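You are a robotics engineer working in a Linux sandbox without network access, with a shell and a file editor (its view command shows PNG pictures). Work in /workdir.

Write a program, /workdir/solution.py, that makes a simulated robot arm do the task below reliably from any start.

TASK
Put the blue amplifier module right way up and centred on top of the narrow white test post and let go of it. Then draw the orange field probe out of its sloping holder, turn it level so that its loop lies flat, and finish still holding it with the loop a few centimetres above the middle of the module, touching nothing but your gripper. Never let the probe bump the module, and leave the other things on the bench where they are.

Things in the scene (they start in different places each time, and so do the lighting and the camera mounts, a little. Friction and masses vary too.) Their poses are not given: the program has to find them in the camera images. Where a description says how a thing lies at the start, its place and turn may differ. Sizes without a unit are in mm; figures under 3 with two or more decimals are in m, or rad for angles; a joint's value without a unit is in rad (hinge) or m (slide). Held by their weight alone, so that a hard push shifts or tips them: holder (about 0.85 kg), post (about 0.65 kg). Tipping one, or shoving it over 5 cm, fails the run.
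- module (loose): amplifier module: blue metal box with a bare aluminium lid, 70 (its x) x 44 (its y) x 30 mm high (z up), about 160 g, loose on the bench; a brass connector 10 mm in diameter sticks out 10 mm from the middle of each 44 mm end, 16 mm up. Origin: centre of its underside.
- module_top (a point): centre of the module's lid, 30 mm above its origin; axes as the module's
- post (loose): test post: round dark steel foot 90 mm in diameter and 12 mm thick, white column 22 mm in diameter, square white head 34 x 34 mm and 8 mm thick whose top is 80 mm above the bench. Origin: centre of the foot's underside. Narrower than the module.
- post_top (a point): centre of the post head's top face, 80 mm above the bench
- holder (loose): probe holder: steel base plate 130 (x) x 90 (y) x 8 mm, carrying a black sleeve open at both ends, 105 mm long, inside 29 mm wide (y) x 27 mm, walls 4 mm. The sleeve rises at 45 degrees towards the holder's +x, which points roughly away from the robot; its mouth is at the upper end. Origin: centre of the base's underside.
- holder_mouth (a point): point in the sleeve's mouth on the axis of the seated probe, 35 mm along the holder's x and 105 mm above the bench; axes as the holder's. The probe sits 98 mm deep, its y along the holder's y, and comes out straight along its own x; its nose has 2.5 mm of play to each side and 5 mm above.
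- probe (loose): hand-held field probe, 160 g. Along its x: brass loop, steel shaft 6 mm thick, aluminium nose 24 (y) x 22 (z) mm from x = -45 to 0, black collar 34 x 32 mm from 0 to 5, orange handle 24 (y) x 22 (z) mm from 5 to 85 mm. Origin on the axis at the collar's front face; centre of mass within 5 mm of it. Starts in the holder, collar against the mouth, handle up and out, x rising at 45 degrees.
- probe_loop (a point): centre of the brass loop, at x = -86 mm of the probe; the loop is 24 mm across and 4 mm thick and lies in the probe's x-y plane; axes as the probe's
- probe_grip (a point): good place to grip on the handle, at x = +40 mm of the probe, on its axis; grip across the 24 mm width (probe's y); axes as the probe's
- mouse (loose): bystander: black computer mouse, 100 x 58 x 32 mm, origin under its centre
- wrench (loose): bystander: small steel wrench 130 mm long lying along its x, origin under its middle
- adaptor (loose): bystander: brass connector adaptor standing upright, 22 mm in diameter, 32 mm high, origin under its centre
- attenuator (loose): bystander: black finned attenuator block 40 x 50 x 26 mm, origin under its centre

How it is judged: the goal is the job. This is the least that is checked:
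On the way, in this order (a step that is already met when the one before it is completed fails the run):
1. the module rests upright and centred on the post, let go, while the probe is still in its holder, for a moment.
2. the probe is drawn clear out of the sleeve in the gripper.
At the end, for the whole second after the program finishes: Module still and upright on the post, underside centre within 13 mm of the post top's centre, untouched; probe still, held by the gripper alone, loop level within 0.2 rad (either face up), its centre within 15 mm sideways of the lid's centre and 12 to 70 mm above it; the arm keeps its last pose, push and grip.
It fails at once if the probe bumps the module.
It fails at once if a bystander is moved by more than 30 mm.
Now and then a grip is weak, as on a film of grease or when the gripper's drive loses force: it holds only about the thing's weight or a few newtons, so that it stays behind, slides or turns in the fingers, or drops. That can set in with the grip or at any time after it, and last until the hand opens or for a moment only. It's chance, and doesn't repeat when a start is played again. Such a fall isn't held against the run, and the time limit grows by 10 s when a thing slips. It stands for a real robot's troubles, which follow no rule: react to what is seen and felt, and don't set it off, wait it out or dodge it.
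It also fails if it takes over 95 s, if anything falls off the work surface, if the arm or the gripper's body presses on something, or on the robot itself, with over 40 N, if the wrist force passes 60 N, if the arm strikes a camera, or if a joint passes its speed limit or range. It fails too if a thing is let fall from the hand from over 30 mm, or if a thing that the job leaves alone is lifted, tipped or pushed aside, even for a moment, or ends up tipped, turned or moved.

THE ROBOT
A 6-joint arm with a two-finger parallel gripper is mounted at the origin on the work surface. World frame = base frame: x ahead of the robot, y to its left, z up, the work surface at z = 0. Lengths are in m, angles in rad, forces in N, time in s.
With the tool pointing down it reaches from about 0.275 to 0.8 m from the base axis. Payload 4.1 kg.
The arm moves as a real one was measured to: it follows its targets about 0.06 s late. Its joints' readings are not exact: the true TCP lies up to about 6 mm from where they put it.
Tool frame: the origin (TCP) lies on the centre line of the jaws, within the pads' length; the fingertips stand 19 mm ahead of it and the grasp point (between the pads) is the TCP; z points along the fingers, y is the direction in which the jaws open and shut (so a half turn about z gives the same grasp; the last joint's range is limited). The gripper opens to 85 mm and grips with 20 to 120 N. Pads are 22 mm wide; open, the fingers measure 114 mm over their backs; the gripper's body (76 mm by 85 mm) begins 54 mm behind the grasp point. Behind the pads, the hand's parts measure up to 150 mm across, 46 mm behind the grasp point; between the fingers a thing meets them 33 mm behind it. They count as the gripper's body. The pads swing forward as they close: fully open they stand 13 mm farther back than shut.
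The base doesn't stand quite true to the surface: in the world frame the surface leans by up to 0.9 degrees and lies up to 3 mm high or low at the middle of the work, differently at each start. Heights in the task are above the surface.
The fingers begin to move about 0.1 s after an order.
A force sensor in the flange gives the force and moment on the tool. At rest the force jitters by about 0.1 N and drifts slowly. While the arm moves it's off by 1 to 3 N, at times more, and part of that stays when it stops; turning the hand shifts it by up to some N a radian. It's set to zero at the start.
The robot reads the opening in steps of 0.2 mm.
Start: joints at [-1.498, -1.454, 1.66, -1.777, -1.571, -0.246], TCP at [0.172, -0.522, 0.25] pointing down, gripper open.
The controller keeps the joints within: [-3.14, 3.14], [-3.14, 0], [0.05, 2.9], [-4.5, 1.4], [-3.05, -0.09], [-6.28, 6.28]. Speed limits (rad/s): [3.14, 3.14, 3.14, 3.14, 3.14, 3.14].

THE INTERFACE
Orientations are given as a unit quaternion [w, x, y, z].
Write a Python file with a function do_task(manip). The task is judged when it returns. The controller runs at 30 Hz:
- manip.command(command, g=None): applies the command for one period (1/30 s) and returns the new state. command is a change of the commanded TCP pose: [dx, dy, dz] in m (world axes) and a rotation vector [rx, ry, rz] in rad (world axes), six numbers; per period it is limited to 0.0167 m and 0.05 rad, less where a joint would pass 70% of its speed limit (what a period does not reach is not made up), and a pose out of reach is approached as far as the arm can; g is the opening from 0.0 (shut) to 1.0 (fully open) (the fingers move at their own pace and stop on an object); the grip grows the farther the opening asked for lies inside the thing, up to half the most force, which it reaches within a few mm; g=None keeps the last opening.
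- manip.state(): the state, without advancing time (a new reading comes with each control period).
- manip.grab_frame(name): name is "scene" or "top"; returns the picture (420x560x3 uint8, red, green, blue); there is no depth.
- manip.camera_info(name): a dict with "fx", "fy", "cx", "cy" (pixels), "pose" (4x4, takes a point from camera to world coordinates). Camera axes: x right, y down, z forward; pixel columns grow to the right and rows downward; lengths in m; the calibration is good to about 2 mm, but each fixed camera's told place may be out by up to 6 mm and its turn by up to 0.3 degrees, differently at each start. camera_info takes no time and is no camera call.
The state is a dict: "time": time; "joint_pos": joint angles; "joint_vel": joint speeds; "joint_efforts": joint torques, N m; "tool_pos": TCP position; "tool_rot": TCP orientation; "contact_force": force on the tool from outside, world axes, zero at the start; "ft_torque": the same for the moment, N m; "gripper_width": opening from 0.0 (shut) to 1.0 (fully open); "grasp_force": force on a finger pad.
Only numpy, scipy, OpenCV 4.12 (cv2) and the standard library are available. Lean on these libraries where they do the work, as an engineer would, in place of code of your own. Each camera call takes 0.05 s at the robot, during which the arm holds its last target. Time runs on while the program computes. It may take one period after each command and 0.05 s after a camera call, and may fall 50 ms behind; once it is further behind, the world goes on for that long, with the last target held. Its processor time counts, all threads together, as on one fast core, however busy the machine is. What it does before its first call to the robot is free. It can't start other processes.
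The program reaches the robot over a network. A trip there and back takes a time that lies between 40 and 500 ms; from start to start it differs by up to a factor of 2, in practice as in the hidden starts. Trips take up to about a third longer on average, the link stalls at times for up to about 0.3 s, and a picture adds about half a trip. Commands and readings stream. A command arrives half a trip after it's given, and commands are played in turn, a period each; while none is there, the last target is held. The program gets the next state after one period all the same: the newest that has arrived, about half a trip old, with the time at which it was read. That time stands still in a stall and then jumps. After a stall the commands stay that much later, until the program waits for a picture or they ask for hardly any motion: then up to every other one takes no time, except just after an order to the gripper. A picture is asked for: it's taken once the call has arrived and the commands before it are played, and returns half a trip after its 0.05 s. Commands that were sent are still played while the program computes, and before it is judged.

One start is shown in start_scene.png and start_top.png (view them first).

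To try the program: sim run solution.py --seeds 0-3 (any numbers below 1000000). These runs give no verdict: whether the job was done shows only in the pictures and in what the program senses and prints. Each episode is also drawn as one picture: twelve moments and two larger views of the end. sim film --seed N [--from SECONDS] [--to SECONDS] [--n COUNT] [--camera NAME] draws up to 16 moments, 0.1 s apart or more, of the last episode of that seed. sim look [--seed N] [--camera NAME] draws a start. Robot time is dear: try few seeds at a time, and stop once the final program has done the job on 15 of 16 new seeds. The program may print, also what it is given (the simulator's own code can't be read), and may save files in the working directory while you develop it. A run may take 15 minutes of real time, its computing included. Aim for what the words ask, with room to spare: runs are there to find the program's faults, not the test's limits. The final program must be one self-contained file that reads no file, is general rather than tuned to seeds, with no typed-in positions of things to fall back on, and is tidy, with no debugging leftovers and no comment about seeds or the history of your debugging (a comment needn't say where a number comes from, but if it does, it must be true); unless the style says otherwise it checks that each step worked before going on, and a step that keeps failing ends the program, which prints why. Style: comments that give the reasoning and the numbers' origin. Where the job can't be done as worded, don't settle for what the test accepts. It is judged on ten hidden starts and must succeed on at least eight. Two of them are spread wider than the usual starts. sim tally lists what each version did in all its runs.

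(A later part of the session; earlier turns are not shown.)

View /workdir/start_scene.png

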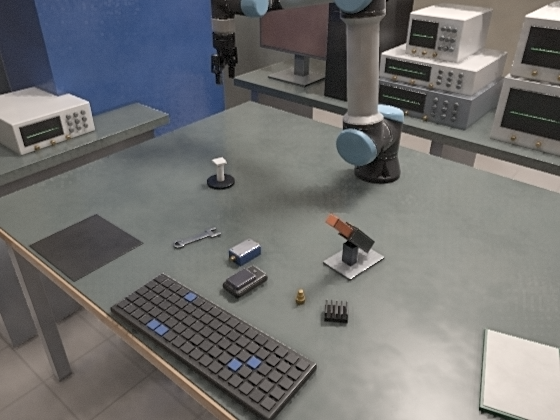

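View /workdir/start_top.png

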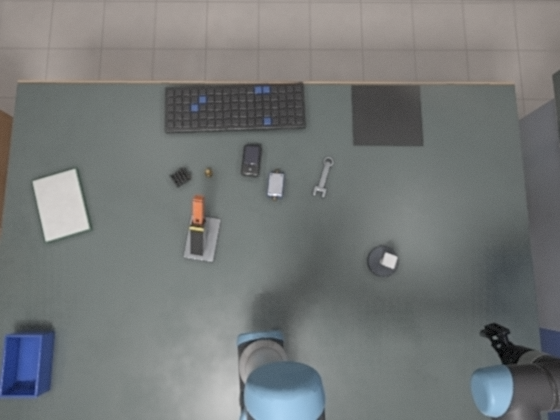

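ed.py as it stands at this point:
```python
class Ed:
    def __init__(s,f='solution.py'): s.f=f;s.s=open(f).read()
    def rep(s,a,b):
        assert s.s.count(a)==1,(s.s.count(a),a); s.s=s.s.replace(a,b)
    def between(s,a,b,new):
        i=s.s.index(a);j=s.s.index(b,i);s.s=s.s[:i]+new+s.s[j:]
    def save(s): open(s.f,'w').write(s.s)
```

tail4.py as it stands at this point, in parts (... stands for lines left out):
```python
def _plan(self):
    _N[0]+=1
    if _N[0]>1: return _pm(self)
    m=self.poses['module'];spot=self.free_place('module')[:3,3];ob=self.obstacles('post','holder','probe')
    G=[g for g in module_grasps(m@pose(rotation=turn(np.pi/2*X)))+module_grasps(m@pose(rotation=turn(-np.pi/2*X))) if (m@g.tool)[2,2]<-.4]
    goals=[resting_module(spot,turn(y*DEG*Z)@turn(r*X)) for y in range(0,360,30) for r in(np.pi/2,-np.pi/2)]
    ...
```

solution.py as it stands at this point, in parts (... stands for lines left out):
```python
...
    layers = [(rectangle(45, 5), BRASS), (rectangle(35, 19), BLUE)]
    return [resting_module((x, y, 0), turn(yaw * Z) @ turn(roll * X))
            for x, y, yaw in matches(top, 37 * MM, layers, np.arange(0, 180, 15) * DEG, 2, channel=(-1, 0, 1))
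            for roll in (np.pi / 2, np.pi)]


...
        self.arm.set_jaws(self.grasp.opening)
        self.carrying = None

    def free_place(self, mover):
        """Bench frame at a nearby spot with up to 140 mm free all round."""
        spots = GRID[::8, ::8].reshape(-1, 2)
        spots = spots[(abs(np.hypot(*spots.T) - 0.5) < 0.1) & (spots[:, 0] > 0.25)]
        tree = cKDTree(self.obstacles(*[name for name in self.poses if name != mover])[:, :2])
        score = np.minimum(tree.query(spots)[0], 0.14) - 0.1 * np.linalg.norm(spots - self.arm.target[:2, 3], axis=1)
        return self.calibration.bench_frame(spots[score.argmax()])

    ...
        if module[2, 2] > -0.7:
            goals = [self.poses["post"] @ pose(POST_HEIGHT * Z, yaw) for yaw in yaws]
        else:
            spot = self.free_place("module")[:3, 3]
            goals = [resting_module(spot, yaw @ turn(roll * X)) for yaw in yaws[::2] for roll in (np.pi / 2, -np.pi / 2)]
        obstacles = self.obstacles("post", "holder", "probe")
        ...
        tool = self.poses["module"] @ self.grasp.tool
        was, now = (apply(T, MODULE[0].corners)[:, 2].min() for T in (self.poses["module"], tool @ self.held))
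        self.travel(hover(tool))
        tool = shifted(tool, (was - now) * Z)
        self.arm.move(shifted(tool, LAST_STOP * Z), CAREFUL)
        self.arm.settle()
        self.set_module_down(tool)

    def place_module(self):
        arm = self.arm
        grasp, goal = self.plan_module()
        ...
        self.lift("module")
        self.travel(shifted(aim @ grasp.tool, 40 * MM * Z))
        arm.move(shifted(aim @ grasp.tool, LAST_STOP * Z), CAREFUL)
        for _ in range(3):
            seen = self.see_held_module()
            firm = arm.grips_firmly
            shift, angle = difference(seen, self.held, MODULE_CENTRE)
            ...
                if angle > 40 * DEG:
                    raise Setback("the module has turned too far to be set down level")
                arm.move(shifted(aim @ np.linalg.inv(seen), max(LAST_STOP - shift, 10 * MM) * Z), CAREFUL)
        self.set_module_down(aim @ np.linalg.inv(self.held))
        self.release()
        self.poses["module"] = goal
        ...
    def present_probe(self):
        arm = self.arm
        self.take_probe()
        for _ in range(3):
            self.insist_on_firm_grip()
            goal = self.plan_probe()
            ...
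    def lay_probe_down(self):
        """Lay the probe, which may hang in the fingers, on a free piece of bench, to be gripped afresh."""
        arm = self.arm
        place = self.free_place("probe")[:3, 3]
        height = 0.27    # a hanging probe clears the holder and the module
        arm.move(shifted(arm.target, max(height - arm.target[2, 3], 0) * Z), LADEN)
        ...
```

```bash
cd /workdir; python3 - <<'E'
from ed import Ed
e=Ed()
e.rep("for roll in (np.pi / 2, np.pi)]","for roll in (np.pi / 2, -np.pi / 2, np.pi)]")
e.rep("tool = shifted(tool, (was - now) * Z)","tool = shifted(tool, max(was - now, 0) * Z)")
e.rep("def free_place(self, mover):","def free_place(self, mover, room):");e.rep("with up to 140 mm free all round","with `room` free all round, or as much as there is")
e.rep("[0], 0.14) - 0.1","[0], room) - 0.1");e.rep("(spots[:, 0] > 0.25)","(spots[:, 0] > 0.28)")
e.rep('self.free_place("module")','self.free_place("module", 0.1)');e.rep('self.free_place("probe")','self.free_place("probe", 0.14)')
e.between("        for _ in range(3):\n            seen = self.see_held_module()","        self.set_module_down(aim",'''        if grasp.width == MODULE_SIZE[1]:    # held by its ends, too little of it shows
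            self.check_module_in_hand(aim)
        else:
            arm.settle()
''')
e.rep("    def place_module(self):",'''    def check_module_in_hand(self, aim):
        """Look until the module sits in the fingers as believed, and the grip has not changed since the picture."""
        arm = self.arm
        for _ in range(3):
            seen = self.see_held_module()
            firm = arm.grips_firmly
            shift, angle = difference(seen, self.held, MODULE_CENTRE)
            if shift < 5 * MM and angle < 5 * DEG:
                # That is within a picture's error. Height is found by touch, so take only the lengthwise miss.
                self.held = shifted(self.held, (apply(seen, MODULE_CENTRE) - apply(self.held, MODULE_CENTRE)) * X)
                arm.tick()
                if arm.grips_firmly == firm:
                    return
            else:
                self.say(f"the module sits {shift / MM:.0f} mm and {angle / DEG:.0f} degrees off in the fingers")
                self.held = seen
                if angle > 40 * DEG:
                    raise Setback("the module has turned too far to be set down level")
                arm.move(shifted(aim @ np.linalg.inv(seen), max(LAST_STOP - shift, 10 * MM) * Z), CAREFUL)

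    def place_module(self):''')
e.save()
E
sed -i "s/free_place('module')/free_place('module',.1)/" tail4.py; OMP_NUM_THREADS=1 python3 t15.py 7474:4 6644:5 | grep -- '->'; sed -n '800,$p' solution.py
```

```bash
cd /workdir; sed -n '1,550p' solution.py
```

```text
 -> [ 0.44 -0.16  0.  ] [ 0.01 -0.    1.  ] 6.1
 -> [ 0.24 -0.48  0.03] [0. 1. 0.] 2.9
                return

    def expect_between_fingers(self, width, name):
        if abs(self.opening - width) > 6 * MM:
            raise Setback(f"the {name} is not between the fingers")


# ---------------------------------------------------------------- the job

FAST, LADEN, CAREFUL = 0.45, 0.3, 0.1     # peak speeds, m/s
JAW_PLAY = 16 * MM        # opening beyond a thing's width: 8 mm a side, against about 2 mm of error
CENTRED = 6 * MM          # the module is set down again beyond this; 13 mm are allowed
# The module is last looked at from this high above its support. The fingers overlap it by 21 mm,
# so even if it has dropped and they have shut, they are still above it.
LAST_STOP = 25 * MM
LOOP_HEIGHT = 40 * MM     # above the lid: the middle of the 12 to 70 mm allowed
# Carried this high above the loop's final place, a probe that swings down in the fingers
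# (138 mm from grip to tip) still passes over the module.
SWING_ROOM = 95 * MM
TRIES = 4
LAST_FRESH_START = 65     # s; laying the probe down and presenting it again takes up to 30 of the 95 s


class Grasp(namedtuple("Grasp", "tool width cost")):
    """The tool's pose in the thing's frame, the width between the pads, and how much it is disliked."""

    @property
    def opening(self):
        return min(self.width + JAW_PLAY, FULL_OPENING)


def module_grasps(module):
    """Ways to grip the module as it lies: across its width if upright, else by its end faces to roll it."""
    grasps = []
    if module[2, 2] > 0.7:
        for tilt, along, height in itertools.product((0, -15, 15, -30, 30), (0, -12, 12), (9, 16)):
            approach = turn(tilt * DEG * Y) @ -Z
            tips = np.array([along, 0, height + 11 * abs(approach[0])]) * MM   # 11: half a pad's width
            cost = abs(tilt) / 12 + abs(along) / 5 + (height - 9) / 3
            grasps += [Grasp(tool_pose(tips - tip_reach(MODULE_SIZE[1]) * approach, side * Y, approach),
                             MODULE_SIZE[1], cost) for side in (1, -1)]
        return grasps
    # Coming in over one of the long edges, the hand leans 45 degrees before a quarter roll and
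    # 45 degrees after it. The fingertips stop 3 mm short of the connectors.
    for y, z in itertools.product((1, -1), repeat=2):
        approach = unit(np.array([0, y, z]))
        point = 16 * MM * Z - (8 * MM + tip_reach(MODULE_SIZE[0])) * approach
        grasps += [Grasp(tool_pose(point, side * X, approach), MODULE_SIZE[0], 0) for side in (1, -1)]
    return [grasp for grasp in grasps if (module @ grasp.tool)[2, 2] < -0.4]


def probe_grasps(probe, floor):
    """Ways to grip the handle from above, the fingertips staying 6 mm above the height `floor`."""
    grasps = []
    for (jaws, width), side, face, tilt, along in itertools.product(
            ((Y, 24 * MM), (Z, 22 * MM)), (1, -1), (1, -1), (0, -20, 20), (0, -10, 15, 30)):
        approach = turn(tilt * DEG * jaws) @ np.cross(X, jaws) * face
        tool = tool_pose(PROBE_GRIP + along * MM * X, side * jaws, approach)
        world = probe @ tool
        if world[2, 2] < -0.6 and abs(world[2, 1]) < 0.5:
            lowest = apply(world, np.array([[x, y, 19] for x in (-11, 11) for y in (-25, 25)]) * MM)[:, 2].min()
            tool = shifted(tool, approach * max(floor + 6 * MM - lowest, 0) / world[2, 2])
            grasps.append(Grasp(tool, width, abs(tilt) / 8 + abs(along) / 6))
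    return grasps


def hover(tool):
    """Where the straight run in to a grasp or a setting-down begins: clear of the post's height."""
    return shifted(tool, -tool[:3, 2] * max(0.06, (0.15 - tool[2, 3]) / -tool[2, 2]))


def difference(a, b, point):
    """Distance between where two poses put a point, and the angle between them."""
    return np.linalg.norm(apply(a, point) - apply(b, point)), np.linalg.norm(turn_between(a, b))


class Job:
    def __init__(self, manip):
        self.manip = manip
        self.arm = Arm(manip)
        self.home = self.arm.target
        # The scene camera's pictures are sharper; smoothing brings both to the blur of the drawings.
        self.cameras = {"top": Camera(manip.camera_info("top"), 0.4), "scene": Camera(manip.camera_info("scene"), 0.75)}
        self.calibration = Calibration(list(self.cameras.values()))
        self.backdrops = {}
        self.landmarks = {}
        self.poses = {}
        self.probe_seated = True
        self.aim = np.zeros(3)      # allowance for a miss seen in an earlier placing
        self.grasp = None           # the latest grasp
        self.carrying = None        # name of the thing that is up in the air ...
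        self.held = None            # ... and its pose in the tool frame

    def run(self):
        self.survey()
        self.calibrate_near((self.poses["module"][:3, 3] + self.poses["post"][:3, 3]) / 2)
        setbacks = {self.place_module: 0, self.present_probe: 0}
        while True:
            step = self.present_probe if self.module_is_centred() else self.place_module
            try:
                step()
                if step == self.present_probe:
                    return
            except Setback as why:
                self.say(why)
                setbacks[step] += 1
                if setbacks[step] == TRIES:
                    raise Failure(f"{step.__name__} failed {TRIES} times: {why}") from None
                self.stand_back()

    def say(self, news):
        print(f"{self.arm.state['time']:.0f} s: {news}")

    # ---- seeing

    def look(self, names=("top", "scene")):
        for _ in range(4):    # the arm follows 0.06 s late
            self.arm.tick()
        views = [View(self.cameras[name], self.cameras[name].prepare(self.manip.grab_frame(name)),
                      self.backdrops.get(name)) for name in names]
        self.arm.tick()
        return views

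    def look_at_bench(self):
        """Pictures to find resting things in; they also serve as backdrops for what moves later."""
        self.backdrops = {}
        views = self.look()
        self.backdrops = {name: view.image for name, view in zip(self.cameras, views)}
        return views

    def parts(self, *names):
        return [part for name in names for part in placed(SHAPES[name], self.poses[name])]

    def survey(self):
        top, scene = views = self.look_at_bench()
        self.poses = {"holder": find_holder(top), "post": find_post(top)}
        self.poses["probe"] = self.poses["holder"] @ SEAT
        things = {"holder": (LOADED_HOLDER, HOLDER_MARK), "post": (POST, POST_MARK)}
        fits = [sight(top, MODULE, [T], MODULE_MARK, 2, spin=0.08, hidden=self.parts("probe")) for T in lid_places(top)[:3]]
        best = min(fits, key=lambda fit: fit.misfit, default=None)
        if best and best.misfit < 0.15:
            self.poses["module"], things["module"] = best.pose, (MODULE, MODULE_MARK)
        in_front = []    # the holder stands nearest to the scene camera and may hide the others
        for name, (shape, mark) in things.items():
            point = apply(self.poses[name], mark)
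            pixels = {top.camera: top.camera.project(point)}
            if share_seen(scene.camera, edge_points(placed(shape, self.poses[name])), in_front) > 0.6:
                # 9 pixels cover both cameras' errors and the bench's height.
                fit = sight(scene, shape, [self.poses[name]], mark, 9, hidden=in_front)
                if fit.misfit < 0.4:
                    pixels[scene.camera] = scene.camera.project(apply(fit.pose, mark))
                in_front = in_front or placed(shape, fit.pose)
            self.calibration.add_thing(point, mark[2], pixels)
            self.landmarks[name] = mark, self.poses[name][:3, :3]
        self.recalibrate()
        if "module" not in self.poses:
            self.poses["module"] = self.find_module(views)
        self.clutter = find_clutter(top, self.parts(*self.poses))

    def recalibrate(self):
        """Solve the calibration and update the things that still stand as first seen."""
        for (name, landmark), point in zip(self.landmarks.items(), self.calibration.solve()):
            if landmark:
                mark, yaw = landmark
                rotation = self.calibration.bench_frame(point)[:3, :3] @ yaw
                self.poses[name] = pose(point - rotation @ mark, rotation)
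        if self.landmarks["holder"]:
            self.poses["probe"] = self.poses["holder"] @ SEAT

    def disturbed(self, name):
        if name in self.landmarks:
            self.landmarks[name] = None

    def calibrate_near(self, place, keep_in_sight=None):
        """Show the fingers to both cameras near `place`, against plain bench, and recalibrate. Returns the pictures."""
        obstacles = self.obstacles(*self.poses)
        choices = []
        for dx, dy, z in itertools.product((-0.05, 0, 0.05, 0.1, 0.15), (-0.14, -0.07, 0, 0.07, 0.14), (0.16, 0.24)):
            point = np.array([place[0] + dx, place[1] + dy, z])
            # Leaning 65 degrees outward, the hand does not hide its fingers from above.
            frame = turn(heading(point) * Z)
            tool = tool_pose(point, frame @ Y, frame @ turn(-65 * DEG * Y) @ -Z)
            if posture(tool) is None or clearance(tool, FULL_OPENING, obstacles) < 35 * MM:
                continue
            cost = np.linalg.norm(point - (place[0], place[1], 0.12)) * 100
            for name, camera in self.cameras.items():
                centre = tuple(camera.project(apply(tool, -25 * MM * Z)))
                behind = cv2.getRectSubPix(np.uint8(self.backdrops[name]), (56, 48), centre).mean(2)
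                cost += 0.5 * behind.std() + 60 * np.mean(behind < 70)
            if keep_in_sight is not None:    # the arm comes from the base, on the right of the hand
                cost += 400 * max(0.55 - (heading(point) - heading(keep_in_sight)), 0)
            choices += [(cost + self.turning(T), T) for T in either_way_round(tool)]
        for _, tool in sorted(choices, key=lambda choice: choice[0])[:15:5]:
            self.arm.tick(opening=FULL_OPENING)
            self.travel(tool)
            views = self.look()
            self.arm.settle()
            tool = self.arm.measured()
            fits = [sight(view, hand(self.arm.opening), [tool], np.zeros(3), 7, focus=("pad", "link")) for view in views]
            if max(fit.misfit for fit in fits) < 0.45:
                self.calibration.add_hand(tool[:3, 3], {view.camera: view.camera.project(fit.pose[:3, 3])
                                                        for view, fit in zip(views, fits)})
                self.recalibrate()
                return views
        raise Failure("the hand is not to be seen")

    def locate(self, views, shape, guesses, centre, tilting=False, hidden=(), **context):
        """Pose of a resting thing from both pictures, starting from guesses made for the top one."""
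        views = [view._replace(backdrop=None) for view in views]
        T = sight(views[0], shape, guesses, centre, 3, hidden=hidden, **context).pose
        seen = edge_points(placed(shape, T))[::4]
        views = views[:1] + [view for view in views[1:] if share_seen(view.camera, seen, hidden) > 0.4]
        pivot = apply(T, centre)
        moves = [slide(2.5 * MM * axis) for axis in (X, Y, Z)[:1 + len(views)]]
        moves += [swing(0.05 * axis, pivot) for axis in ((Z, X, Y) if tilting else (Z,))]
        return refine(views, shape, T, moves, hidden=hidden, **context)

    def find_module(self, views):
        """The module on the post or anywhere on the bench, any way up."""
        top = views[0]
        context = {"others": self.parts("post"), "hidden": self.parts("holder", *["probe"] * self.probe_seated)}
        on_post = [self.poses["post"] @ pose(POST_HEIGHT * Z, turn(yaw * DEG * Z)) for yaw in range(0, 180, 12)]
        fit = self.locate(views, MODULE, on_post, MODULE_CENTRE, **context)
        if fit.misfit < 0.5:    # a bare post gives over 1
            return self.lid_side_sorted(views, fit.pose)
        fits = []
        for places in (lid_places, blue_places):
            for T in places(top):
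                T = shifted(T, self.calibration.bench_height(T[:3, 3]) * Z)
                fit = self.locate(views, MODULE, [T], MODULE_CENTRE, **context)
                if 0.12 < fit.misfit < 0.45:    # it may lean on something
                    leaning = self.locate(views, MODULE, [fit.pose], MODULE_CENTRE, tilting=True, **context)
                    fit = leaning if leaning.misfit < 0.8 * fit.misfit else fit
                fits.append(fit)
            best = min(fits, key=lambda fit: fit.misfit, default=None)
            if best and best.misfit < 0.15:
                break
        if not best or best.misfit > 0.35:    # the mouse, the likeliest look-alike, gives about 0.45
            raise Failure("the module is not to be seen")
        return self.lid_side_sorted(views, best.pose)

    @staticmethod
    def lid_side_sorted(views, module):
        """The outline fits as well after a half roll; the lid is the side that is not blue."""
        def bareness(T):
            lid = apply(T, MODULE_SIZE[2] * Z)
            facing = [T[:3, 2] @ unit(view.camera.position - lid) for view in views]
            if max(facing) < 0.2:
                return 0    # out of sight: the other side decides
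            view = views[np.argmax(facing)]
            red, green, blue = cv2.getRectSubPix(view.image, (3, 3), tuple(view.camera.project(lid))).mean((0, 1))
            return 0.07 - (blue - red) / (red + green + blue)

        return max(module, turned(module, np.pi * module[:3, 0], apply(module, MODULE_CENTRE)), key=bareness)

    def find_probe(self, views):
        """Update the holder and the probe, which is back in its sleeve or lies somewhere else."""
        top, scene = views
        for shape in (LOADED_HOLDER, HOLDER):
            fit = self.locate(views, shape, [self.poses["holder"]], HOLDER_MARK)
            if shape is LOADED_HOLDER and fit.misfit < 0.3 and is_orange(fit.colours["handle"]):
                self.poses["holder"], self.poses["probe"], self.probe_seated = fit.pose, fit.pose @ SEAT, True
                return
        self.poses["holder"], self.probe_seated = fit.pose, False
        fits = []
        for blob in orange_spots(top)[:3]:
            level = self.calibration.bench_height(top.camera.at_height(blob.mean(0), 0)) + 15 * MM
            ends = top.camera.at_height(blob_ends(blob), level)
            if not in_reach(ends.mean(0)):
                continue
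            for sign, roll in itertools.product((1, -1), (0, np.pi / 2)):
                rotation = turn(heading(sign * (ends[1] - ends[0])) * Z) @ turn(roll * X)
                guess = pose(ends.mean(0) - 45 * MM * rotation[:, 0], rotation)
                fits.append(self.locate(views, PROBE, [guess], 20 * MM * X, tilting=True, others=self.parts("holder", "post")))
        best = min(fits, key=lambda fit: fit.misfit, default=None)
< truncated lines 278-431 >
...ying = name
        self.arm.move(hover(self.arm.target), LADEN / 2)
        self.arm.settle()
        self.arm.expect_between_fingers(self.grasp.width, name)

    def release(self):
        self.arm.set_jaws(self.grasp.opening)
        self.carrying = None

    def free_place(self, mover, room):
        """Bench frame at a nearby spot with `room` free all round, or as much as there is."""
        spots = GRID[::8, ::8].reshape(-1, 2)
        spots = spots[(abs(np.hypot(*spots.T) - 0.5) < 0.1) & (spots[:, 0] > 0.28)]
        tree = cKDTree(self.obstacles(*[name for name in self.poses if name != mover])[:, :2])
        score = np.minimum(tree.query(spots)[0], room) - 0.1 * np.linalg.norm(spots - self.arm.target[:2, 3], axis=1)
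        return self.calibration.bench_frame(spots[score.argmax()])

    # ---- the module

    def module_offset(self):
        return apply(np.linalg.inv(self.poses["post"]), self.poses["module"][:3, 3]) - POST_HEIGHT * Z

    def module_is_centred(self):
        x, y, z = self.module_offset()
        return np.hypot(x, y) < CENTRED and abs(z) < 6 * MM and self.poses["module"][2, 2] > 0.98

    def plan_module(self):
        """Grasp and goal for the module: upright on the post, or first onto its side if it is upside down."""
        module = self.poses["module"]
        yaws = [turn(yaw * DEG * Z) for yaw in range(0, 360, 15)]
        if module[2, 2] > -0.7:
            goals = [self.poses["post"] @ pose(POST_HEIGHT * Z, yaw) for yaw in yaws]
        else:
            spot = self.free_place("module", 0.1)[:3, 3]
            goals = [resting_module(spot, yaw @ turn(roll * X)) for yaw in yaws[::2] for roll in (np.pi / 2, -np.pi / 2)]
        obstacles = self.obstacles("post", "holder", "probe")
        scene = self.cameras["scene"]

        def pick_cost(grasp):
            tool = module @ grasp.tool
            return grasp.cost + self.crowding(tool, grasp.opening, obstacles) + 0.5 * self.turning(tool)

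        def place_cost(grasp, goal):
            tool = goal @ grasp.tool
            if tool[2, 2] > -0.4:
                return np.inf
            # A slip shows best when the scene camera looks along the jaw axis.
            askew = 1 - abs(tool[:2, 1] @ unit((scene.position - tool[:3, 3])[:2]))
            return self.crowding(tool, grasp.opening, obstacles) + self.turning(module @ grasp.tool, tool) + 6 * askew

        picks = sorted(((pick_cost(grasp), grasp) for grasp in module_grasps(module)), key=lambda pick: pick[0])[:4]
        cost, grasp, goal = min(((cost + place_cost(grasp, goal), grasp, goal) for cost, grasp in picks for goal in goals),
                                key=lambda plan: plan[0])
        if cost == np.inf:
            raise Failure("the module cannot be reached")
        return grasp, goal

    def set_module_down(self, tool):
        """`tool` is where the module should touch down; the last 5 mm are done by feel."""
        arm = self.arm
        arm.tick()
        arm.expect_between_fingers(self.grasp.width, "module")
        arm.move(shifted(tool, 5 * MM * Z), CAREFUL)
        arm.lower_to_touch(11 * MM)

    def put_module_back(self):
        """Return the module to where it was picked up, however it now sits in the fingers."""
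        tool = self.poses["module"] @ self.grasp.tool
        was, now = (apply(T, MODULE[0].corners)[:, 2].min() for T in (self.poses["module"], tool @ self.held))
        self.travel(hover(tool))
        tool = shifted(tool, max(was - now, 0) * Z)
        self.arm.move(shifted(tool, LAST_STOP * Z), CAREFUL)
        self.arm.settle()
        self.set_module_down(tool)

    def check_module_in_hand(self, aim):
        """Look until the module sits in the fingers as believed, and the grip has not changed since the picture."""
        arm = self.arm
        for _ in range(3):
            seen = self.see_held_module()
            firm = arm.grips_firmly
            shift, angle = difference(seen, self.held, MODULE_CENTRE)
            if shift < 5 * MM and angle < 5 * DEG:
                # That is within a picture's error. Height is found by touch, so take only the lengthwise miss.
                self.held = shifted(self.held, (apply(seen, MODULE_CENTRE) - apply(self.held, MODULE_CENTRE)) * X)
                arm.tick()
                if arm.grips_firmly == firm:
                    return
            else:
                self.say(f"the module sits {shift / MM:.0f} mm and {angle / DEG:.0f} degrees off in the fingers")
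                self.held = seen
                if angle > 40 * DEG:
                    raise Setback("the module has turned too far to be set down level")
                arm.move(shifted(aim @ np.linalg.inv(seen), max(LAST_STOP - shift, 10 * MM) * Z), CAREFUL)

    def place_module(self):
        arm = self.arm
        grasp, goal = self.plan_module()
        aim = shifted(goal, self.aim)
        self.grip("module", grasp)
        self.lift("module")
        self.travel(shifted(aim @ grasp.tool, 40 * MM * Z))
        arm.move(shifted(aim @ grasp.tool, LAST_STOP * Z), CAREFUL)
        if grasp.width == MODULE_SIZE[1]:    # held by its ends, too little of it shows
            self.check_module_in_hand(aim)
        else:
            arm.settle()
        self.set_module_down(aim @ np.linalg.inv(self.held))
        self.release()
        self.poses["module"] = goal
        arm.move(hover(arm.target), LADEN / 2)
        if goal[2, 2] < 0.7 or not self.landmarks["holder"]:
            self.stand_back()
        else:
            # From beside the holder the arm hides nothing at the post, so one look serves twice.
            views = self.calibrate_near(apply(self.poses["probe"], PROBE_GRIP), keep_in_sight=goal[:3, 3])
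            self.poses["module"] = self.find_module(views)
        if goal[2, 2] > 0.7 and not self.module_is_centred():
            # Along the jaw axis a miss is the arm's own error, and would come again.
            jaws = (goal @ grasp.tool)[:3, 1]
            miss = (self.poses["module"] - goal)[:3, 3]
            if np.linalg.norm(miss) < 15 * MM:
                self.aim = self.aim - (miss @ jaws) * jaws
            raise Setback("the module is not centred on the post")

    # ---- the probe

    def take_probe(self):
        """Grip the probe and get it clear of the sleeve, or of the bench if it has come to lie there."""
        arm, probe = self.arm, self.poses["probe"]
        obstacles = self.obstacles("module", "post", "holder")
        grasps = probe_grasps(probe, self.calibration.bench_height(probe[:3, 3]))
        costs = [grasp.cost + self.crowding(probe @ grasp.tool, grasp.opening, obstacles)
                 + self.turning(probe @ grasp.tool) for grasp in grasps]
        if min(costs, default=np.inf) == np.inf:
            raise Failure("the probe cannot be reached")
        grasp = grasps[np.argmin(costs)]
        self.grip("probe", grasp)
        self.disturbed("holder")
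        if not self.probe_seated:
            self.lift("probe")
            return
        # The nose lies on the sleeve's floor with 5 mm free above: draw it along the middle of that
        # gap, until the loop (98 mm deep) is 25 mm out.
        axis, up = probe[:3, 0], probe[:3, 2]
        seated = arm.target
        raised = shifted(seated, 2 * MM * up + 3 * MM * axis)
        arm.move(raised, CAREFUL)
        arm.settle()
        if not arm.grips_firmly:
            self.say("the grip on the probe has weakened; gripping again")
            self.release()
            arm.move(seated, CAREFUL)
            self.close_on("probe")
            arm.move(raised, CAREFUL)
        arm.move_guarded(shifted(raised, 120 * MM * axis), CAREFUL)
        self.carrying = "probe"
        seen, _ = self.see_held_probe(finely=False)
        if seen is not None and self.holds_still(seen, 10 * MM, 15 * DEG):
            return
        # It has slipped, so the loop may still be inside. The handle allows 55 mm of sliding at most.
        arm.move(shifted(arm.target, 45 * MM * axis), CAREFUL)
        if seen is not None:
            self.note_slip(seen)

    def plan_probe(self):
        """Level pose of the probe with its loop over the lid, in a direction easy to reach and to see."""
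        loop = apply(self.poses["module"], (MODULE_SIZE[2] + LOOP_HEIGHT) * Z)
        obstacles = self.obstacles("module", "post", "holder")
        points = edge_points(PROBE_FRONT)[::8]
        start, held = self.arm.target, self.held
        plans = []
        for yaw, roll in itertools.product(range(0, 360, 20), (0, np.pi)):
            rotation = turn(yaw * DEG * Z) @ turn(roll * X)
            probe = pose(loop - rotation @ PROBE_LOOP, rotation)
            tool = probe @ np.linalg.inv(held)
            above = shifted(tool, SWING_ROOM * Z)
            route = [arc(shifted(start, max(above[2, 3] - start[2, 3], 0) * Z), above)(u) for u in np.linspace(0, 1, 9)]
            if tool[2, 2] > 0.1 or joint_track(route + [tool], self.arm.last_joint) is None:
                continue
            if clearance(tool, 24 * MM, obstacles) < 15 * MM:
                continue
            hidden = robot_parts(tool, 24 * MM)
            cost = self.turning(tool) * 2
            for name, weight in (("top", 2), ("scene", 8)):
                cost += weight * (1 - share_seen(self.cameras[name], apply(probe, points), hidden))
            cost += 4 * abs(rotation[:2, 0] @ unit((self.cameras["scene"].position - loop)[:2])) ** 2    # seen end-on
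            # The probe should not pass over the module, which it would hit if it fell.
            nearest = min(np.linalg.norm((apply(T @ held, np.zeros(3)) - loop)[:2]) for T in route)
            plans.append((cost + max(0.08 - nearest, 0) * 100, probe))
        if not plans:
            raise Setback("the probe cannot be held level as it sits in the fingers")
        return min(plans, key=lambda plan: plan[0])[1]

    def holds_still(self, seen, most_shift=8 * MM, most_angle=5 * DEG):
        shift, angle = difference(seen, self.held, PROBE_GRIP)
        return shift < most_shift and angle < most_angle

    def note_slip(self, seen):
        """Adopt the probe's new pose in the fingers, unless it is too far gone to make up by leaning the hand."""
        shift, angle = difference(seen, np.linalg.inv(self.grasp.tool), PROBE_GRIP)
        self.held = seen
        news = f"the probe has slipped by {shift / MM:.0f} mm and {angle / DEG:.0f} degrees"
        if angle > 40 * DEG or shift > 30 * MM:
            raise Setback(news)
        self.say(f"{news}; allowing for it")

    def insist_on_firm_grip(self):
        """A weakly held probe may fall on the module, so it is gripped afresh if there is time for that."""
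        if not self.arm.grips_firmly and self.arm.state["time"] < LAST_FRESH_START:
            raise Setback("the grip on the probe has weakened")

    def present_probe(self):
        arm = self.arm
        self.take_probe()
        for _ in range(3):
            self.insist_on_firm_grip()
            goal = self.plan_probe()
            self.travel(shifted(goal @ np.linalg.inv(self.held), SWING_ROOM * Z))
            seen, _ = self.see_held_probe()
            if seen is not None and self.holds_still(seen):
                self.held = seen
                arm.tick()
                self.insist_on_firm_grip()
                arm.move(goal @ np.linalg.inv(self.held), LADEN / 2)
                seen, views = self.see_held_probe()
                if seen is not None and self.holds_still(seen) and self.confirm(views, arm.target @ seen):
                    return
                arm.move(shifted(arm.target, SWING_ROOM * Z), LADEN / 2)
            if seen is None:
                raise Setback("the probe is not to be seen in the fingers")
            self.note_slip(seen)
        raise Setback("the probe keeps slipping")

    def confirm(self, views, probe):
        """True if the loop is within half of each tolerance, with the module still on the post."""
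        module = self.poses["module"]
        hidden = robot_parts(self.arm.target, self.arm.opening) + placed(PROBE, probe)
        patch = Patch(views[1]._replace(backdrop=None), MODULE, module, self.parts("post"), hidden=hidden)
        misfit, shift = patch.search(module, 4)
        if misfit > 1 or abs(shift).max() > 2:
            raise Setback("the module has moved")
        x, y, z = apply(probe, PROBE_LOOP) - apply(module, MODULE_SIZE[2] * Z)
        lean = np.arccos(min(abs(probe[2, 2]), 1))
        if np.hypot(x, y) > 7.5 * MM or abs(z - LOOP_HEIGHT) > 14 * MM or lean > 0.1:
            return False
        for _ in range(3):    # fresh readings, since the picture is by now a second old
            self.arm.tick()
        self.arm.expect_between_fingers(self.grasp.width, "probe")
        self.insist_on_firm_grip()
        self.say(f"done: module {np.hypot(*self.module_offset()[:2]) / MM:.1f} mm off the post's centre; loop "
                 f"{np.hypot(x, y) / MM:.1f} mm off the lid's centre, {z / MM:.0f} mm above it, {lean:.2f} rad off level")
        return True

    def lay_probe_down(self):
        """Lay the probe, which may hang in the fingers, on a free piece of bench, to be gripped afresh."""
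        arm = self.arm
        place = self.free_place("probe", 0.14)[:3, 3]
        height = 0.27    # a hanging probe clears the holder and the module
        arm.move(shifted(arm.target, max(height - arm.target[2, 3], 0) * Z), LADEN)
        # Hand upright, with the probe side-on to the scene camera.
        jaws = unit((self.cameras["scene"].position - place) * (1, 1, 0))
        self.travel(min(either_way_round(tool_pose(place + height * Z, jaws, -Z)), key=self.turning))
        arm.move(shifted(arm.target, -0.07 * Z), LADEN)
        seen, _ = self.see_held_probe()
        tool = arm.target
        reach = tool[:3, :3] @ apply(self.held if seen is None else seen, PROBE_TIP)
        back = tool[:3, 0] * np.sign(self.grasp.tool[0, 0])    # from the loop's side to the handle's
        length, lowest = np.linalg.norm(reach), 20 * MM
        place = place + 6 * MM * Z    # margin; the fingertips, 19 mm ahead, end 7 mm above the bench
        # Once the loop touches, the hand goes down a circle about it, drawing back a little
        # extra so that the probe trails, and the bench turns it level in the fingers.
        first = np.arcsin(min(max(-reach[2], lowest) / length, 1))
        before = arm.resting_force()
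        for angle in np.unique(np.linspace(first, np.arcsin(lowest / length), 4))[::-1]:
            point = place + length * (np.sin(angle) * Z + (1.15 * np.cos(angle) - 0.8) * back)
            if not arm.move(pose(point, tool[:3, :3]), CAREFUL, stop=lambda: np.linalg.norm(arm.force - before) > 15):
                arm.move(shifted(arm.measured(), 2 * MM * Z), CAREFUL)
                break
        arm.settle()


def do_task(manip):
    try:
        Job(manip).run()
    except (Failure, Setback) as why:
        print(f"stopped: {why}")
```

```text
"""Put the module on the test post, then hold the probe's loop level above it.

1. The things are found by fitting drawings of their known shapes to both pictures.
2. The cameras' told poses and the arm's readings together can be off by over 10 mm, while the
   probe has 2.5 mm of play. So the hand is shown to the cameras, and these are recalibrated
   to agree with the arm and with each other.
3. Each step is checked by finger opening, wrist force or picture. When a grip has slipped, the
   thing is found again, wherever it has come to lie, and the step is repeated.

Poses are 4x4 matrices in the robot's base frame, in m and rad.
"""
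import itertools
from collections import namedtuple

import cv2
import numpy as np
from scipy import ndimage
from scipy.optimize import least_squares
from scipy.spatial import cKDTree
from scipy.spatial.transform import Rotation

cv2.setNumThreads(1)

MM = 1e-3
DEG = np.pi / 180
X, Y, Z = np.eye(3)
FULL_OPENING = 85 * MM


class Failure(Exception):
    """The job cannot go on."""


class Setback(Exception):
    """A step went wrong but can be tried again."""


# ---------------------------------------------------------------- geometry

def turn(rotvec):
    return Rotation.from_rotvec(rotvec).as_matrix()


def turn_between(a, b):
    """Rotation vector, in world axes, from the orientation of pose a to that of pose b."""
    return Rotation.from_matrix(b[:3, :3] @ a[:3, :3].T).as_rotvec()


def pose(position=(0, 0, 0), rotation=np.eye(3)):
    T = np.eye(4)
    T[:3, :3], T[:3, 3] = rotation, position
    return T


def apply(T, points):
    return np.asarray(points) @ T[:3, :3].T + T[:3, 3]


def shifted(T, offset):
    return pose(T[:3, 3] + offset, T[:3, :3])


def turned(T, rotvec, pivot):
    return pose(pivot, turn(rotvec)) @ pose(-pivot) @ T


def unit(v):
    return v / np.linalg.norm(v)


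def heading(v):
    return np.arctan2(v[1], v[0])


# ---------------------------------------------------------------- shapes
# A shape is a list of convex parts. Sizes are written in mm.

Part = namedtuple("Part", "name corners faces")


def prism(name, outline, span, axis):
    """Convex outline, drawn in the two axes that follow `axis`, extruded over `span`."""
    outline = cv2.convexHull(np.float32(outline))[:, 0]
    n = len(outline)
    corners = np.array([[s, a, b] for s in sorted(span) for a, b in outline]) * MM
    faces = [list(range(n))[::-1], list(range(n, 2 * n))]
    faces += [[i, (i + 1) % n, (i + 1) % n + n, i + n] for i in range(n)]
    return Part(name, np.roll(corners, axis, axis=1), faces)


def box(name, xs, ys, zs):
    return prism(name, list(itertools.product(xs, ys)), zs, 2)


def circle(radius, centre=(0, 0), sides=8):
    angle = (np.arange(sides) + 0.5) * 2 * np.pi / sides
    return np.c_[np.cos(angle), np.sin(angle)] * radius + centre


def placed(shape, T):
    return [part._replace(corners=apply(T, part.corners)) for part in shape]


MODULE_SIZE = np.array([70, 44, 30]) * MM
MODULE_CENTRE = 15 * MM * Z
POST_HEIGHT = 80 * MM
PROBE_GRIP, PROBE_LOOP, PROBE_TIP = 40 * MM * X, -86 * MM * X, -98 * MM * X

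MODULE = [box("body", (-35, 35), (-22, 22), (0, 29)),
          box("lid", (-33, 33), (-20, 20), (29, 30)),
          prism("brass", circle(5, (0, 16), 6), (35, 45), 0),
          prism("brass", circle(5, (0, 16), 6), (-45, -35), 0)]
POST = [prism("foot", circle(45, sides=16), (0, 12), 2),
        prism("column", circle(11), (12, 72), 2),
        box("head", (-17, 17), (-17, 17), (72, 80))]
HANDLE = [box("handle", (5, 85), (-12, 12), (-11, 11))]
# The dark ring near the handle's end, the pillar under the sleeve and the yellow band on the
# sleeve are sized from pictures.
PROBE_REAR = [box(name, span, (-12, 12), (-11, 11))
              for name, span in (("handle", (5, 77)), ("ring", (77, 81)), ("handle", (81, 85)))]
PROBE_REAR += [box("collar", (0, 5), (-17, 17), (-16, 16))]
PROBE_FRONT = [box("nose", (-45, 0), (-12, 12), (-11, 11)), box("shaft", (-74, -45), (-3, 3), (-3, 3))]
PROBE_FRONT += [part for k in range(6) for part in
                placed([box("brass", (8.5, 12), (-6, 6), (-2, 2))], pose(PROBE_LOOP, turn(k * 60 * DEG * Z)))]
PROBE = PROBE_REAR + PROBE_FRONT
SEAT = pose(np.array([35, 0, 105]) * MM, turn(-45 * DEG * Y))   # seated probe in the holder's frame
HOLDER = [box("plate", (-65, 65), (-45, 45), (0, 8)),
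          box("pillar", (5, 31), (-14, 14), (8, 62))]
HOLDER += placed([box("sleeve", (-105, 0), (-18.5, 18.5), (-14, 20)),
                  box("band", (-10, -2), (-18.5, 18.5), (20, 21.5))], SEAT)
LOADED_HOLDER = HOLDER + placed(PROBE_REAR, SEAT)
SHAPES = {"module": MODULE, "post": POST, "holder": HOLDER, "probe": PROBE}


def tip_reach(opening):
    """How far the fingertips stand ahead of the TCP: they swing on links 57.5 mm long."""
    return (19 - 57.2 + np.sqrt(57.5 ** 2 - (opening / MM / 2 - 5.7) ** 2)) * MM


def hand(opening):
    """The gripper's looks in the tool frame: a four-bar finger linkage, sizes fitted to pictures of it."""
    half, tip = opening / MM / 2, tip_reach(opening) / MM
    crank = 0.8 * (1 - opening / FULL_OPENING)
    knuckle = (30.6 + 30.7 * np.cos(crank), -87 + 30.7 * np.sin(crank))
    pivot, pin = (half + 7.5, tip - 45), (half + 25.5, tip - 49.5)

    def link(a, b, radius, width):
        ends = np.vstack([circle(radius, a, 6), circle(radius, b, 6)])
        return prism("link", ends, (-width / 2, width / 2), 0)

    back = [(half + 7.5, tip - 2.5), (half + 11.5, tip - 3.5), (half + 13, tip - 40), (half + 7.5, tip - 40)]
    finger = [box("pad", (-11, 11), (half, half + 7.5), (tip - 37.5, tip)), prism("link", back, (-7, 7), 0),
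              link(pivot, pin, 3.5, 20), link((13.2, -81.5), pivot, 4.5, 31),
              link(pin, knuckle, 5.5, 24), link((30.6, -87), knuckle, 3, 14)]
    body = [prism("palm", [(-18, -54), (18, -54), (42, -87), (-42, -87)], (-10, 10), 0),
            prism("wrist", circle(37, sides=10), (-155, -87), 2)]
    # Pictures of the hand in many attitudes agree best with the whole drawing set 2 mm back.
    return placed(finger + placed(finger, pose(rotation=turn(np.pi * Z))) + body, pose(-2 * MM * Z))


# ---------------------------------------------------------------- cameras and model fitting

class Camera:
    def __init__(self, info, smoothing):
        self.focal = np.array([info["fx"], info["fy"]])
        self.centre = np.array([info["cx"], info["cy"]])
        self.told = np.array(info["pose"], float)
        self.smoothing = smoothing
        self.correct(np.zeros(6))

    def correct(self, error):
        self.position = self.told[:3, 3] + error[:3]
        self.rotation = turn(error[3:]) @ self.told[:3, :3]

    def project(self, points):
        local = (points - self.position) @ self.rotation
        return local[..., :2] / local[..., 2:] * self.focal + self.centre

    def at_height(self, pixels, z):
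        flat = (np.asarray(pixels, float) - self.centre) / self.focal
        ray = flat @ self.rotation[:, :2].T + self.rotation[:, 2]
        return self.position + ray * (z - self.position[2]) / ray[..., 2:]

    def pixel_steps(self, point):
        """The two world displacements that move a point by one column and by one row."""
        depth = (point - self.position) @ self.rotation[:, 2]
        return (self.rotation[:, :2] * depth / self.focal).T

    def prepare(self, frame):
        return cv2.GaussianBlur(np.float32(frame), (0, 0), self.smoothing)


View = namedtuple("View", "camera image backdrop", defaults=[None])
Fit = namedtuple("Fit", "pose misfit colours")


def silhouette(camera, parts, low, shape):
    """Mask of the parts in a window of `shape` (rows, columns) whose first pixel is `low`."""
    mask = np.zeros(shape, np.uint8)
    for part in parts:
        cv2.fillConvexPoly(mask, cv2.convexHull(np.int32(np.round(camera.project(part.corners) - low))), 1)
    return mask


def paints_of(part):
    """A label per face: faces of like parts that look the same way share a colour."""
    a, b, c = part.corners[[face[:3] for face in part.faces]].transpose(1, 0, 2)
    normals = np.cross(b - a, c - b)
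    normals = np.round(normals / np.linalg.norm(normals, axis=1, keepdims=True) * 0.95)
    return [(part.name, *normal) for normal in normals.tolist()]


class Patch:
    """The pixels round a shape in one picture, and how well a pose of the shape explains them.

    Lighting is unknown, so each face gets whatever flat colour fits best, and the background
    is a smooth surface (plus an earlier picture of the same place, if there is one). That is
    a linear problem, and what remains of it depends on the pose alone.
    """
    FINE, BLUR, RIM, KNOTS = 4, 0.9, 4, 12

    def __init__(self, view, shape, T, others=(), focus=None, hidden=(), also=()):
        """`others` are drawn too but stay put; `hidden` parts' pixels are left out; the patch
        covers the parts named in `focus` (default: all), at T and at the poses in `also`."""
        self.view, self.shape = view, shape
        camera = view.camera
        wanted = [part for at in (T, *also) for part in placed(shape, at) if focus is None or part.name in focus]
        pixels = camera.project(np.vstack([part.corners for part in wanted]))
        self.low = np.floor(pixels.min(0)).astype(int) - self.RIM - 2
        self.size = np.ceil(pixels.max(0)).astype(int) + self.RIM + 3 - self.low
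        self.others = [part for part in others if self.overlaps(part)]
        self.paints = [paints_of(part) for part in self.others + shape]
        shown, covered = (silhouette(camera, parts, self.low, self.size[::-1]) for parts in (wanted, hidden))
        mask = cv2.dilate(shown, cv2.getStructuringElement(cv2.MORPH_ELLIPSE, (2 * self.RIM + 1,) * 2))
        mask &= ~cv2.dilate(covered, np.ones((3, 3)))
        self.rows, self.cols = np.nonzero(mask)
        self.usable = len(self.rows) > 80    # else the colours alone would explain them
        self.weight = np.ones((len(self.rows), 1), np.float32)
        hats = [np.maximum(0, 1 - abs(at[:, None] / self.KNOTS - np.arange(n // self.KNOTS + 2)))
                for at, n in zip((self.cols, self.rows), self.size)]
        smooth = (hats[0][:, :, None] * hats[1][:, None, :]).reshape(-1, hats[0].shape[1] * hats[1].shape[1])
        self.smooth = np.float32(smooth[:, smooth.sum(0) > 0])
        self.pixels = self.sample(view.image)
        self.background = self.smooth
        if view.backdrop is not None:
            self.background = np.hstack([self.smooth, self.sample(view.backdrop) / 30])
        fine_rows, fine_cols = np.indices(self.size[::-1] * self.FINE) // self.FINE
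        self.cell = (fine_rows * self.size[0] + fine_cols).ravel()

    def overlaps(self, part):
        pixels = self.view.camera.project(part.corners)
        return np.all(pixels.max(0) > self.low) and np.all(pixels.min(0) < self.low + self.size)

    def sample(self, image, shift=(0, 0)):
        return image[np.clip(self.rows + self.low[1] + shift[1], 0, image.shape[0] - 1),
                     np.clip(self.cols + self.low[0] + shift[0], 0, image.shape[1] - 1)]

    def coverage(self, T):
        """Share of each pixel taken by the background (column 0) and by each visible face; T=None leaves the shape out."""
        camera = self.view.camera
        parts = list(zip(self.others + ([] if T is None else placed(self.shape, T)), self.paints))
        parts.sort(key=lambda item: -np.linalg.norm(item[0].corners.mean(0) - camera.position))
        canvas = np.zeros(self.size[::-1] * self.FINE, np.int32)
        labels = {("background",): 0}
        for part, paints in parts:
            corners = (camera.project(part.corners) - self.low + 0.5) * self.FINE - 0.5
            corners = np.int32(corners * 16)
            for face, paint in zip(part.faces, paints):
                if cv2.contourArea(corners[face], oriented=True) < 0:   # faces the camera
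                    cv2.fillConvexPoly(canvas, corners[face], labels.setdefault(paint, len(labels)), shift=4)
        n = len(labels)
        share = np.bincount(self.cell * n + canvas.ravel(), minlength=self.size.prod() * n)
        share = np.float32(share).reshape(self.size[1], self.size[0], n) / self.FINE ** 2
        share = cv2.GaussianBlur(share, (5, 5), self.BLUR).reshape(share.shape)
        return share[self.rows, self.cols], np.array([key[0] for key in labels])

    def basis(self, T):
        """Columns whose mix explains the pixels, and a ridge penalty for each.

        A face's colour is its part's colour plus a penalised difference, so that a sliver of a
        face cannot pass itself off as background. The holder's plate lies partly in shadow and
        gets smooth shading like the background.
        """
        share, names = self.coverage(T)
        whole = {name: share[:, names == name].sum(1, keepdims=True) for name in set(names[1:])}
        free = [share[:, :1] * self.background, *whole.values()]
        if "plate" in whole:
            free.append(whole["plate"] * self.smooth)
        basis = np.hstack([share[:, 1:], *free])
        return basis, np.where(np.arange(basis.shape[1]) < len(names) - 1, 0.5, 0.02)

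    def leftover(self, pixels, basis, ridge):
        A, b = basis * self.weight, (pixels - pixels.mean(0)) * self.weight
        return b - A @ np.linalg.solve(A.T @ A + np.diag(np.float32(ridge)), A.T @ b)

    def residual(self, T):
        return self.leftover(self.pixels, *self.basis(T)).ravel()

    def discount_clutter(self, T):
        error = np.linalg.norm(self.residual(T).reshape(-1, 3), axis=1, keepdims=True)
        self.weight = 1 / np.sqrt(1 + (error / (3 * np.median(error) + 6)) ** 2)

    def search(self, T, radius):
        """Whole-pixel shift within `radius` that fits best, and its misfit: error with the shape over error without."""
        if not self.usable:
            return 1.0, np.zeros(2)
        shifts = list(itertools.product(range(-radius, radius + 1), repeat=2))
        pixels = np.hstack([self.sample(self.view.image, shift) for shift in shifts])
        with_shape, without = [(self.leftover(pixels, *self.basis(at)) ** 2).sum(0).reshape(-1, 3).sum(1)
                               for at in (T, None)]
        misfit = with_shape / without
        return misfit.min(), np.array(shifts[misfit.argmin()])

    def colours(self, T):
        """Mean colour of the pixels that each kind of part covers."""
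        share, names = self.coverage(T)
        found = {}
        for name in set(names):
            weight = share[:, names == name].sum(1) ** 3
            if weight.sum() > 0.3:
                found[name] = weight @ self.pixels / weight.sum()
        return found


def patches_in(views, shape, T, **context):
    patches = [Patch(view, shape, T, **context) for view in views]
    return [patch for patch in patches if patch.usable]


def refine(views, shape, T, moves, **context):
    """Best pose near T. `moves` are the allowed motions (shift, rotation vector, pivot), each about a pixel.

    A weak pull towards T settles the directions that the pictures say nothing about.
    """
    def moved(amounts):
        result = T
        for amount, (shift, rotvec, pivot) in zip(amounts, moves):
            result = shifted(turned(result, amount * rotvec, pivot), amount * shift)
        return result

    def residual(amounts):
        return np.concatenate([patch.residual(moved(amounts)) for patch in patches] + [12 * amounts])

    def jacobian(amounts):   # wide differences, since the drawing changes in steps of a quarter pixel
        return np.transpose([residual(amounts + d) - residual(amounts - d) for d in 0.4 * np.eye(len(moves))]) / 0.8

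    for robust in (False, True):
        patches = patches_in(views, shape, T, **context)
        if not patches:
            return Fit(T, 1.0, {})
        if robust:
            for patch in patches:
                patch.discount_clutter(T)
        T = moved(least_squares(residual, np.zeros(len(moves)), jacobian, ftol=1e-2, max_nfev=5).x)
    return Fit(T, np.mean([patch.search(T, 0)[0] for patch in patches]), patches[0].colours(T))


def slide(step):
    return step, np.zeros(3), np.zeros(3)


def swing(rotvec, pivot):
    return np.zeros(3), rotvec, pivot


def sight(view, shape, guesses, anchor, radius, spin=None, **context):
    """Find a shape in one picture, near the best of the guessed poses."""
    trials = [Patch(view, shape, T, **context).search(T, radius) for T in guesses]
    best = np.argmin([misfit for misfit, _ in trials])
    steps = view.camera.pixel_steps(apply(guesses[best], anchor))
    T = shifted(guesses[best], trials[best][1] @ steps)
    moves = [slide(step) for step in steps]
    if spin:
        moves.insert(0, swing(spin * Z, apply(T, anchor)))
    return refine([view], shape, T, moves, **context)


# ---------------------------------------------------------------- finding things in the top picture

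CELL = 2.5 * MM     # about one pixel of the top camera
GRID = np.stack(np.meshgrid(np.arange(0.05, 0.85, CELL), np.arange(-0.65, 0.65, CELL), indexing="ij"), -1)
REACHABLE = abs(np.linalg.norm(GRID, axis=-1) - 0.525) < 0.275
BENCH, BLUE, METAL, BRASS, DARK = (120, 130, 125), (50, 80, 140), (200, 200, 205), (190, 150, 80), (75, 78, 80)


def plan_view(view, z):
    """The picture redrawn on GRID, true to scale for whatever is at height z."""
    pixels = view.camera.project(np.dstack([GRID, np.full(GRID.shape[:2], z)]))
    return cv2.remap(view.image, np.float32(pixels), None, cv2.INTER_LINEAR, borderMode=cv2.BORDER_REPLICATE)


def matches(view, z, layers, yaws, count, channel=(1, 1, 1)):
    """Best places (x, y, yaw) for a flat pattern of (outline in mm, colour) layers at height z."""
    channel = np.float32([channel])
    image = cv2.transform(plan_view(view, z), channel)
    radius = int(max(np.abs(outline).max() for outline, _ in layers) * MM / CELL) + 2
    scores = []
    for yaw in yaws:
        pattern = np.full((2 * radius + 1, 2 * radius + 1, 3), BENCH, np.uint8)
        for outline, colour in layers:
            cells = outline @ turn(yaw * Z)[:2, :2].T * MM / CELL + radius
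            cv2.fillConvexPoly(pattern, np.int32(cells[:, ::-1] * 16), colour, cv2.LINE_AA, 4)
        pattern = cv2.transform(cv2.GaussianBlur(np.float32(pattern), (0, 0), 0.8), channel)
        scores.append(np.pad(cv2.matchTemplate(image, pattern, cv2.TM_CCOEFF_NORMED), radius))
    best = np.max(scores, 0) * REACHABLE
    peaks = np.argwhere((best == ndimage.maximum_filter(best, 15)) & (best > 0.4))
    peaks = sorted(map(tuple, peaks), key=lambda peak: -best[peak])[:count]
    return [(*GRID[peak], yaws[np.argmax([score[peak] for score in scores])]) for peak in peaks]


def rectangle(x, y):
    return np.array([(-x, -y), (x, -y), (x, y), (-x, y)], float)


def is_orange(colours):
    """Told by hue from brass, which is yellower, and from pinkish browns."""
    red, green, blue = np.moveaxis(colours, -1, 0)
    return (red - green > 18) & (red > 1.17 * green) & (abs((green - blue) / np.maximum(red - green, 1) - 0.55) < 0.35)


def orange_spots(view):
    """Pixels (column, row) of each orange blob in a picture, largest first."""
    labels, _ = ndimage.label(cv2.morphologyEx(np.uint8(is_orange(view.image)), cv2.MORPH_CLOSE, np.ones((3, 3))))
    blobs = [np.transpose(where[::-1]) for where in ndimage.value_indices(labels, ignore_value=0).values()]
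    return sorted((blob for blob in blobs if len(blob) >= 25), key=len, reverse=True)


def blob_ends(blob):
    centre = blob.mean(0)
    _, spread, axes = np.linalg.svd(blob - centre, full_matrices=False)
    return centre + np.outer([-1, 1], axes[0] * spread[0] * np.sqrt(3 / len(blob)))


def in_reach(point):
    return point[0] > 0 and 0.25 < np.hypot(*point[:2]) < 0.8


# The point of each thing whose place in a picture is measured, in the thing's frame.
MODULE_MARK, POST_MARK, HOLDER_MARK = 22 * MM * Z, 55 * MM * Z, apply(SEAT, 10 * MM * X)


def find_holder(top):
    ends = apply(SEAT, np.array([[5, 0, 11], [85, 0, 5]]) * MM)   # of the handle, as seen from above
    for blob in orange_spots(top):
        # The handle rises away from the robot, so its nearer end is the lower one.
        near, far = sorted(blob_ends(blob), key=lambda end: np.hypot(*top.camera.at_height(end, ends[0, 2])[:2]))
        low, high = top.camera.at_height(near, ends[0, 2]), top.camera.at_height(far, ends[1, 2])
        if in_reach(low):
            turns = [turn((heading(high - low) + extra * DEG) * Z) for extra in (-16, -8, 0, 8, 16)]
            guesses = [pose((low + high) / 2 - R @ ends.mean(0), R) for R in turns]
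            fit = sight(top, LOADED_HOLDER, guesses, HOLDER_MARK, 3, spin=0.03)
            if fit.misfit < 0.3:
                return fit.pose
    raise Failure("the probe in its holder is not to be seen")


def find_post(top):
    layers = [(circle(38, sides=16), DARK), (rectangle(17, 17), METAL)]
    fits = [sight(top, POST, [pose((x, y, 0), turn(yaw * Z))], POST_MARK, 2, spin=0.12)
            for x, y, yaw in matches(top, POST_HEIGHT, layers, np.arange(0, 90, 15) * DEG, 3)]
    fits = [fit for fit in fits if fit.misfit < 0.3 and fit.colours["head"].sum() > 1.2 * fit.colours["foot"].sum()]
    if not fits:
        raise Failure("the post is not to be seen")
    return min(fits, key=lambda fit: fit.misfit).pose


def lid_places(top):
    """Likely poses of the module standing upright on z = 0."""
    layers = [(rectangle(45, 5), BRASS), (rectangle(37, 24), BLUE), (rectangle(31, 18), METAL)]
    return [pose((x, y, 0), turn(yaw * Z))
            for x, y, yaw in matches(top, MODULE_SIZE[2], layers, np.arange(0, 180, 12) * DEG, 4)]


def blue_places(top):
    """Likely poses of the module on its side or upside down on z = 0."""
    layers = [(rectangle(45, 5), BRASS), (rectangle(35, 19), BLUE)]
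    return [resting_module((x, y, 0), turn(yaw * Z) @ turn(roll * X))
            for x, y, yaw in matches(top, 37 * MM, layers, np.arange(0, 180, 15) * DEG, 2, channel=(-1, 0, 1))
            for roll in (np.pi / 2, -np.pi / 2, np.pi)]


def resting_module(place, rotation):
    """Pose of the module, turned by `rotation`, with its lowest face or edge on `place`."""
    centre = place + abs(rotation[2]) @ MODULE_SIZE / 2 * Z
    return pose(centre - rotation @ MODULE_CENTRE, rotation)


class HandleCheck:
    """How badly a pose of the probe disagrees with the orange pixels round the hand (0: not at all).

    Orange outside the handle's outline counts against it, unless it was there before, and so do
    pixels inside the outline with no red in them, where the robot cannot be in the way.
    """
    HALF = 50    # pixels: holds the handle wherever it has slid to

    def __init__(self, views, tcp, hidden):
        self.windows = []
        square = np.ones((3, 3))
        for view in views:
            centre = np.round(view.camera.project(tcp))
            low = centre - self.HALF
            image, before = (cv2.getRectSubPix(picture, (2 * self.HALF + 1,) * 2, tuple(centre))
                             for picture in (view.image, view.backdrop))
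            orange = np.uint8(is_orange(image) & (abs(image - before).max(2) > 20))
            reddish = np.uint8(image[..., 0] > 1.12 * image[..., 1])
            excused = cv2.dilate(reddish | silhouette(view.camera, hidden, low, orange.shape), square)
            self.windows.append((view.camera, low, cv2.erode(orange, square), 1 - excused))
        self.total = 20 + sum(cv2.countNonZero(orange) for _, _, orange, _ in self.windows)

    def __call__(self, T):
        wrong = 0
        for camera, low, orange, plain in self.windows:
            inside = silhouette(camera, placed(HANDLE, T), low, orange.shape)
            wrong += cv2.countNonZero(orange & (1 - inside)) + cv2.countNonZero(plain & inside)
        return wrong / self.total


def edge_points(shape):
    """Points along a shape's edges, at most 10 mm apart."""
    edges = [(part.corners[a], part.corners[b]) for part in shape for face in part.faces
             for a, b in zip(face, face[1:] + face[:1]) if a < b]
    return np.vstack([np.linspace(a, b, int(np.linalg.norm(b - a) / (10 * MM)) + 2) for a, b in edges])


def find_clutter(top, known):
    """Points on top of whatever stands out from the bench, other than the `known` parts.

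    Dark and brass things are taken to be as high as the highest bystander (32 mm), bright
    ones to be flat like the wrench. Shadows are dark too, but keep the bench's green.
    """
    image = top.image
    bench = np.float32(cv2.medianBlur(np.uint8(image), 101)) + 1
    free = cv2.dilate(silhouette(top.camera, known, (0, 0), image.shape[:2]), np.ones((7, 7))) == 0
    light = (image.sum(2) + 1) / bench.sum(2)
    tint = cv2.blur(image / bench / light[..., None], (3, 3))
    tall = (light < 0.55) | ((light < 0.75) & (tint[..., 1] < 0.99)) | (tint[..., 0] - tint[..., 2] > 0.25)
    points = []
    for found, height in ((tall, 32 * MM), (light > 1.2, 6 * MM)):
        found = cv2.morphologyEx(np.uint8(found & free), cv2.MORPH_OPEN, np.ones((2, 2)))
        pixels = np.argwhere(found[::2, ::2])[:, ::-1] * 2
        points.append(top.camera.at_height(pixels, height * 0.75) + height * 0.25 * Z)
    points = np.vstack(points)
    return points[(points[:, 0] > 0.15) & (abs(np.hypot(*points.T[:2]) - 0.55) < 0.3)]


# ---------------------------------------------------------------- calibration

class Calibration:
    """Least-squares estimate of the cameras' errors, the bench's plane and the things' places."""
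```

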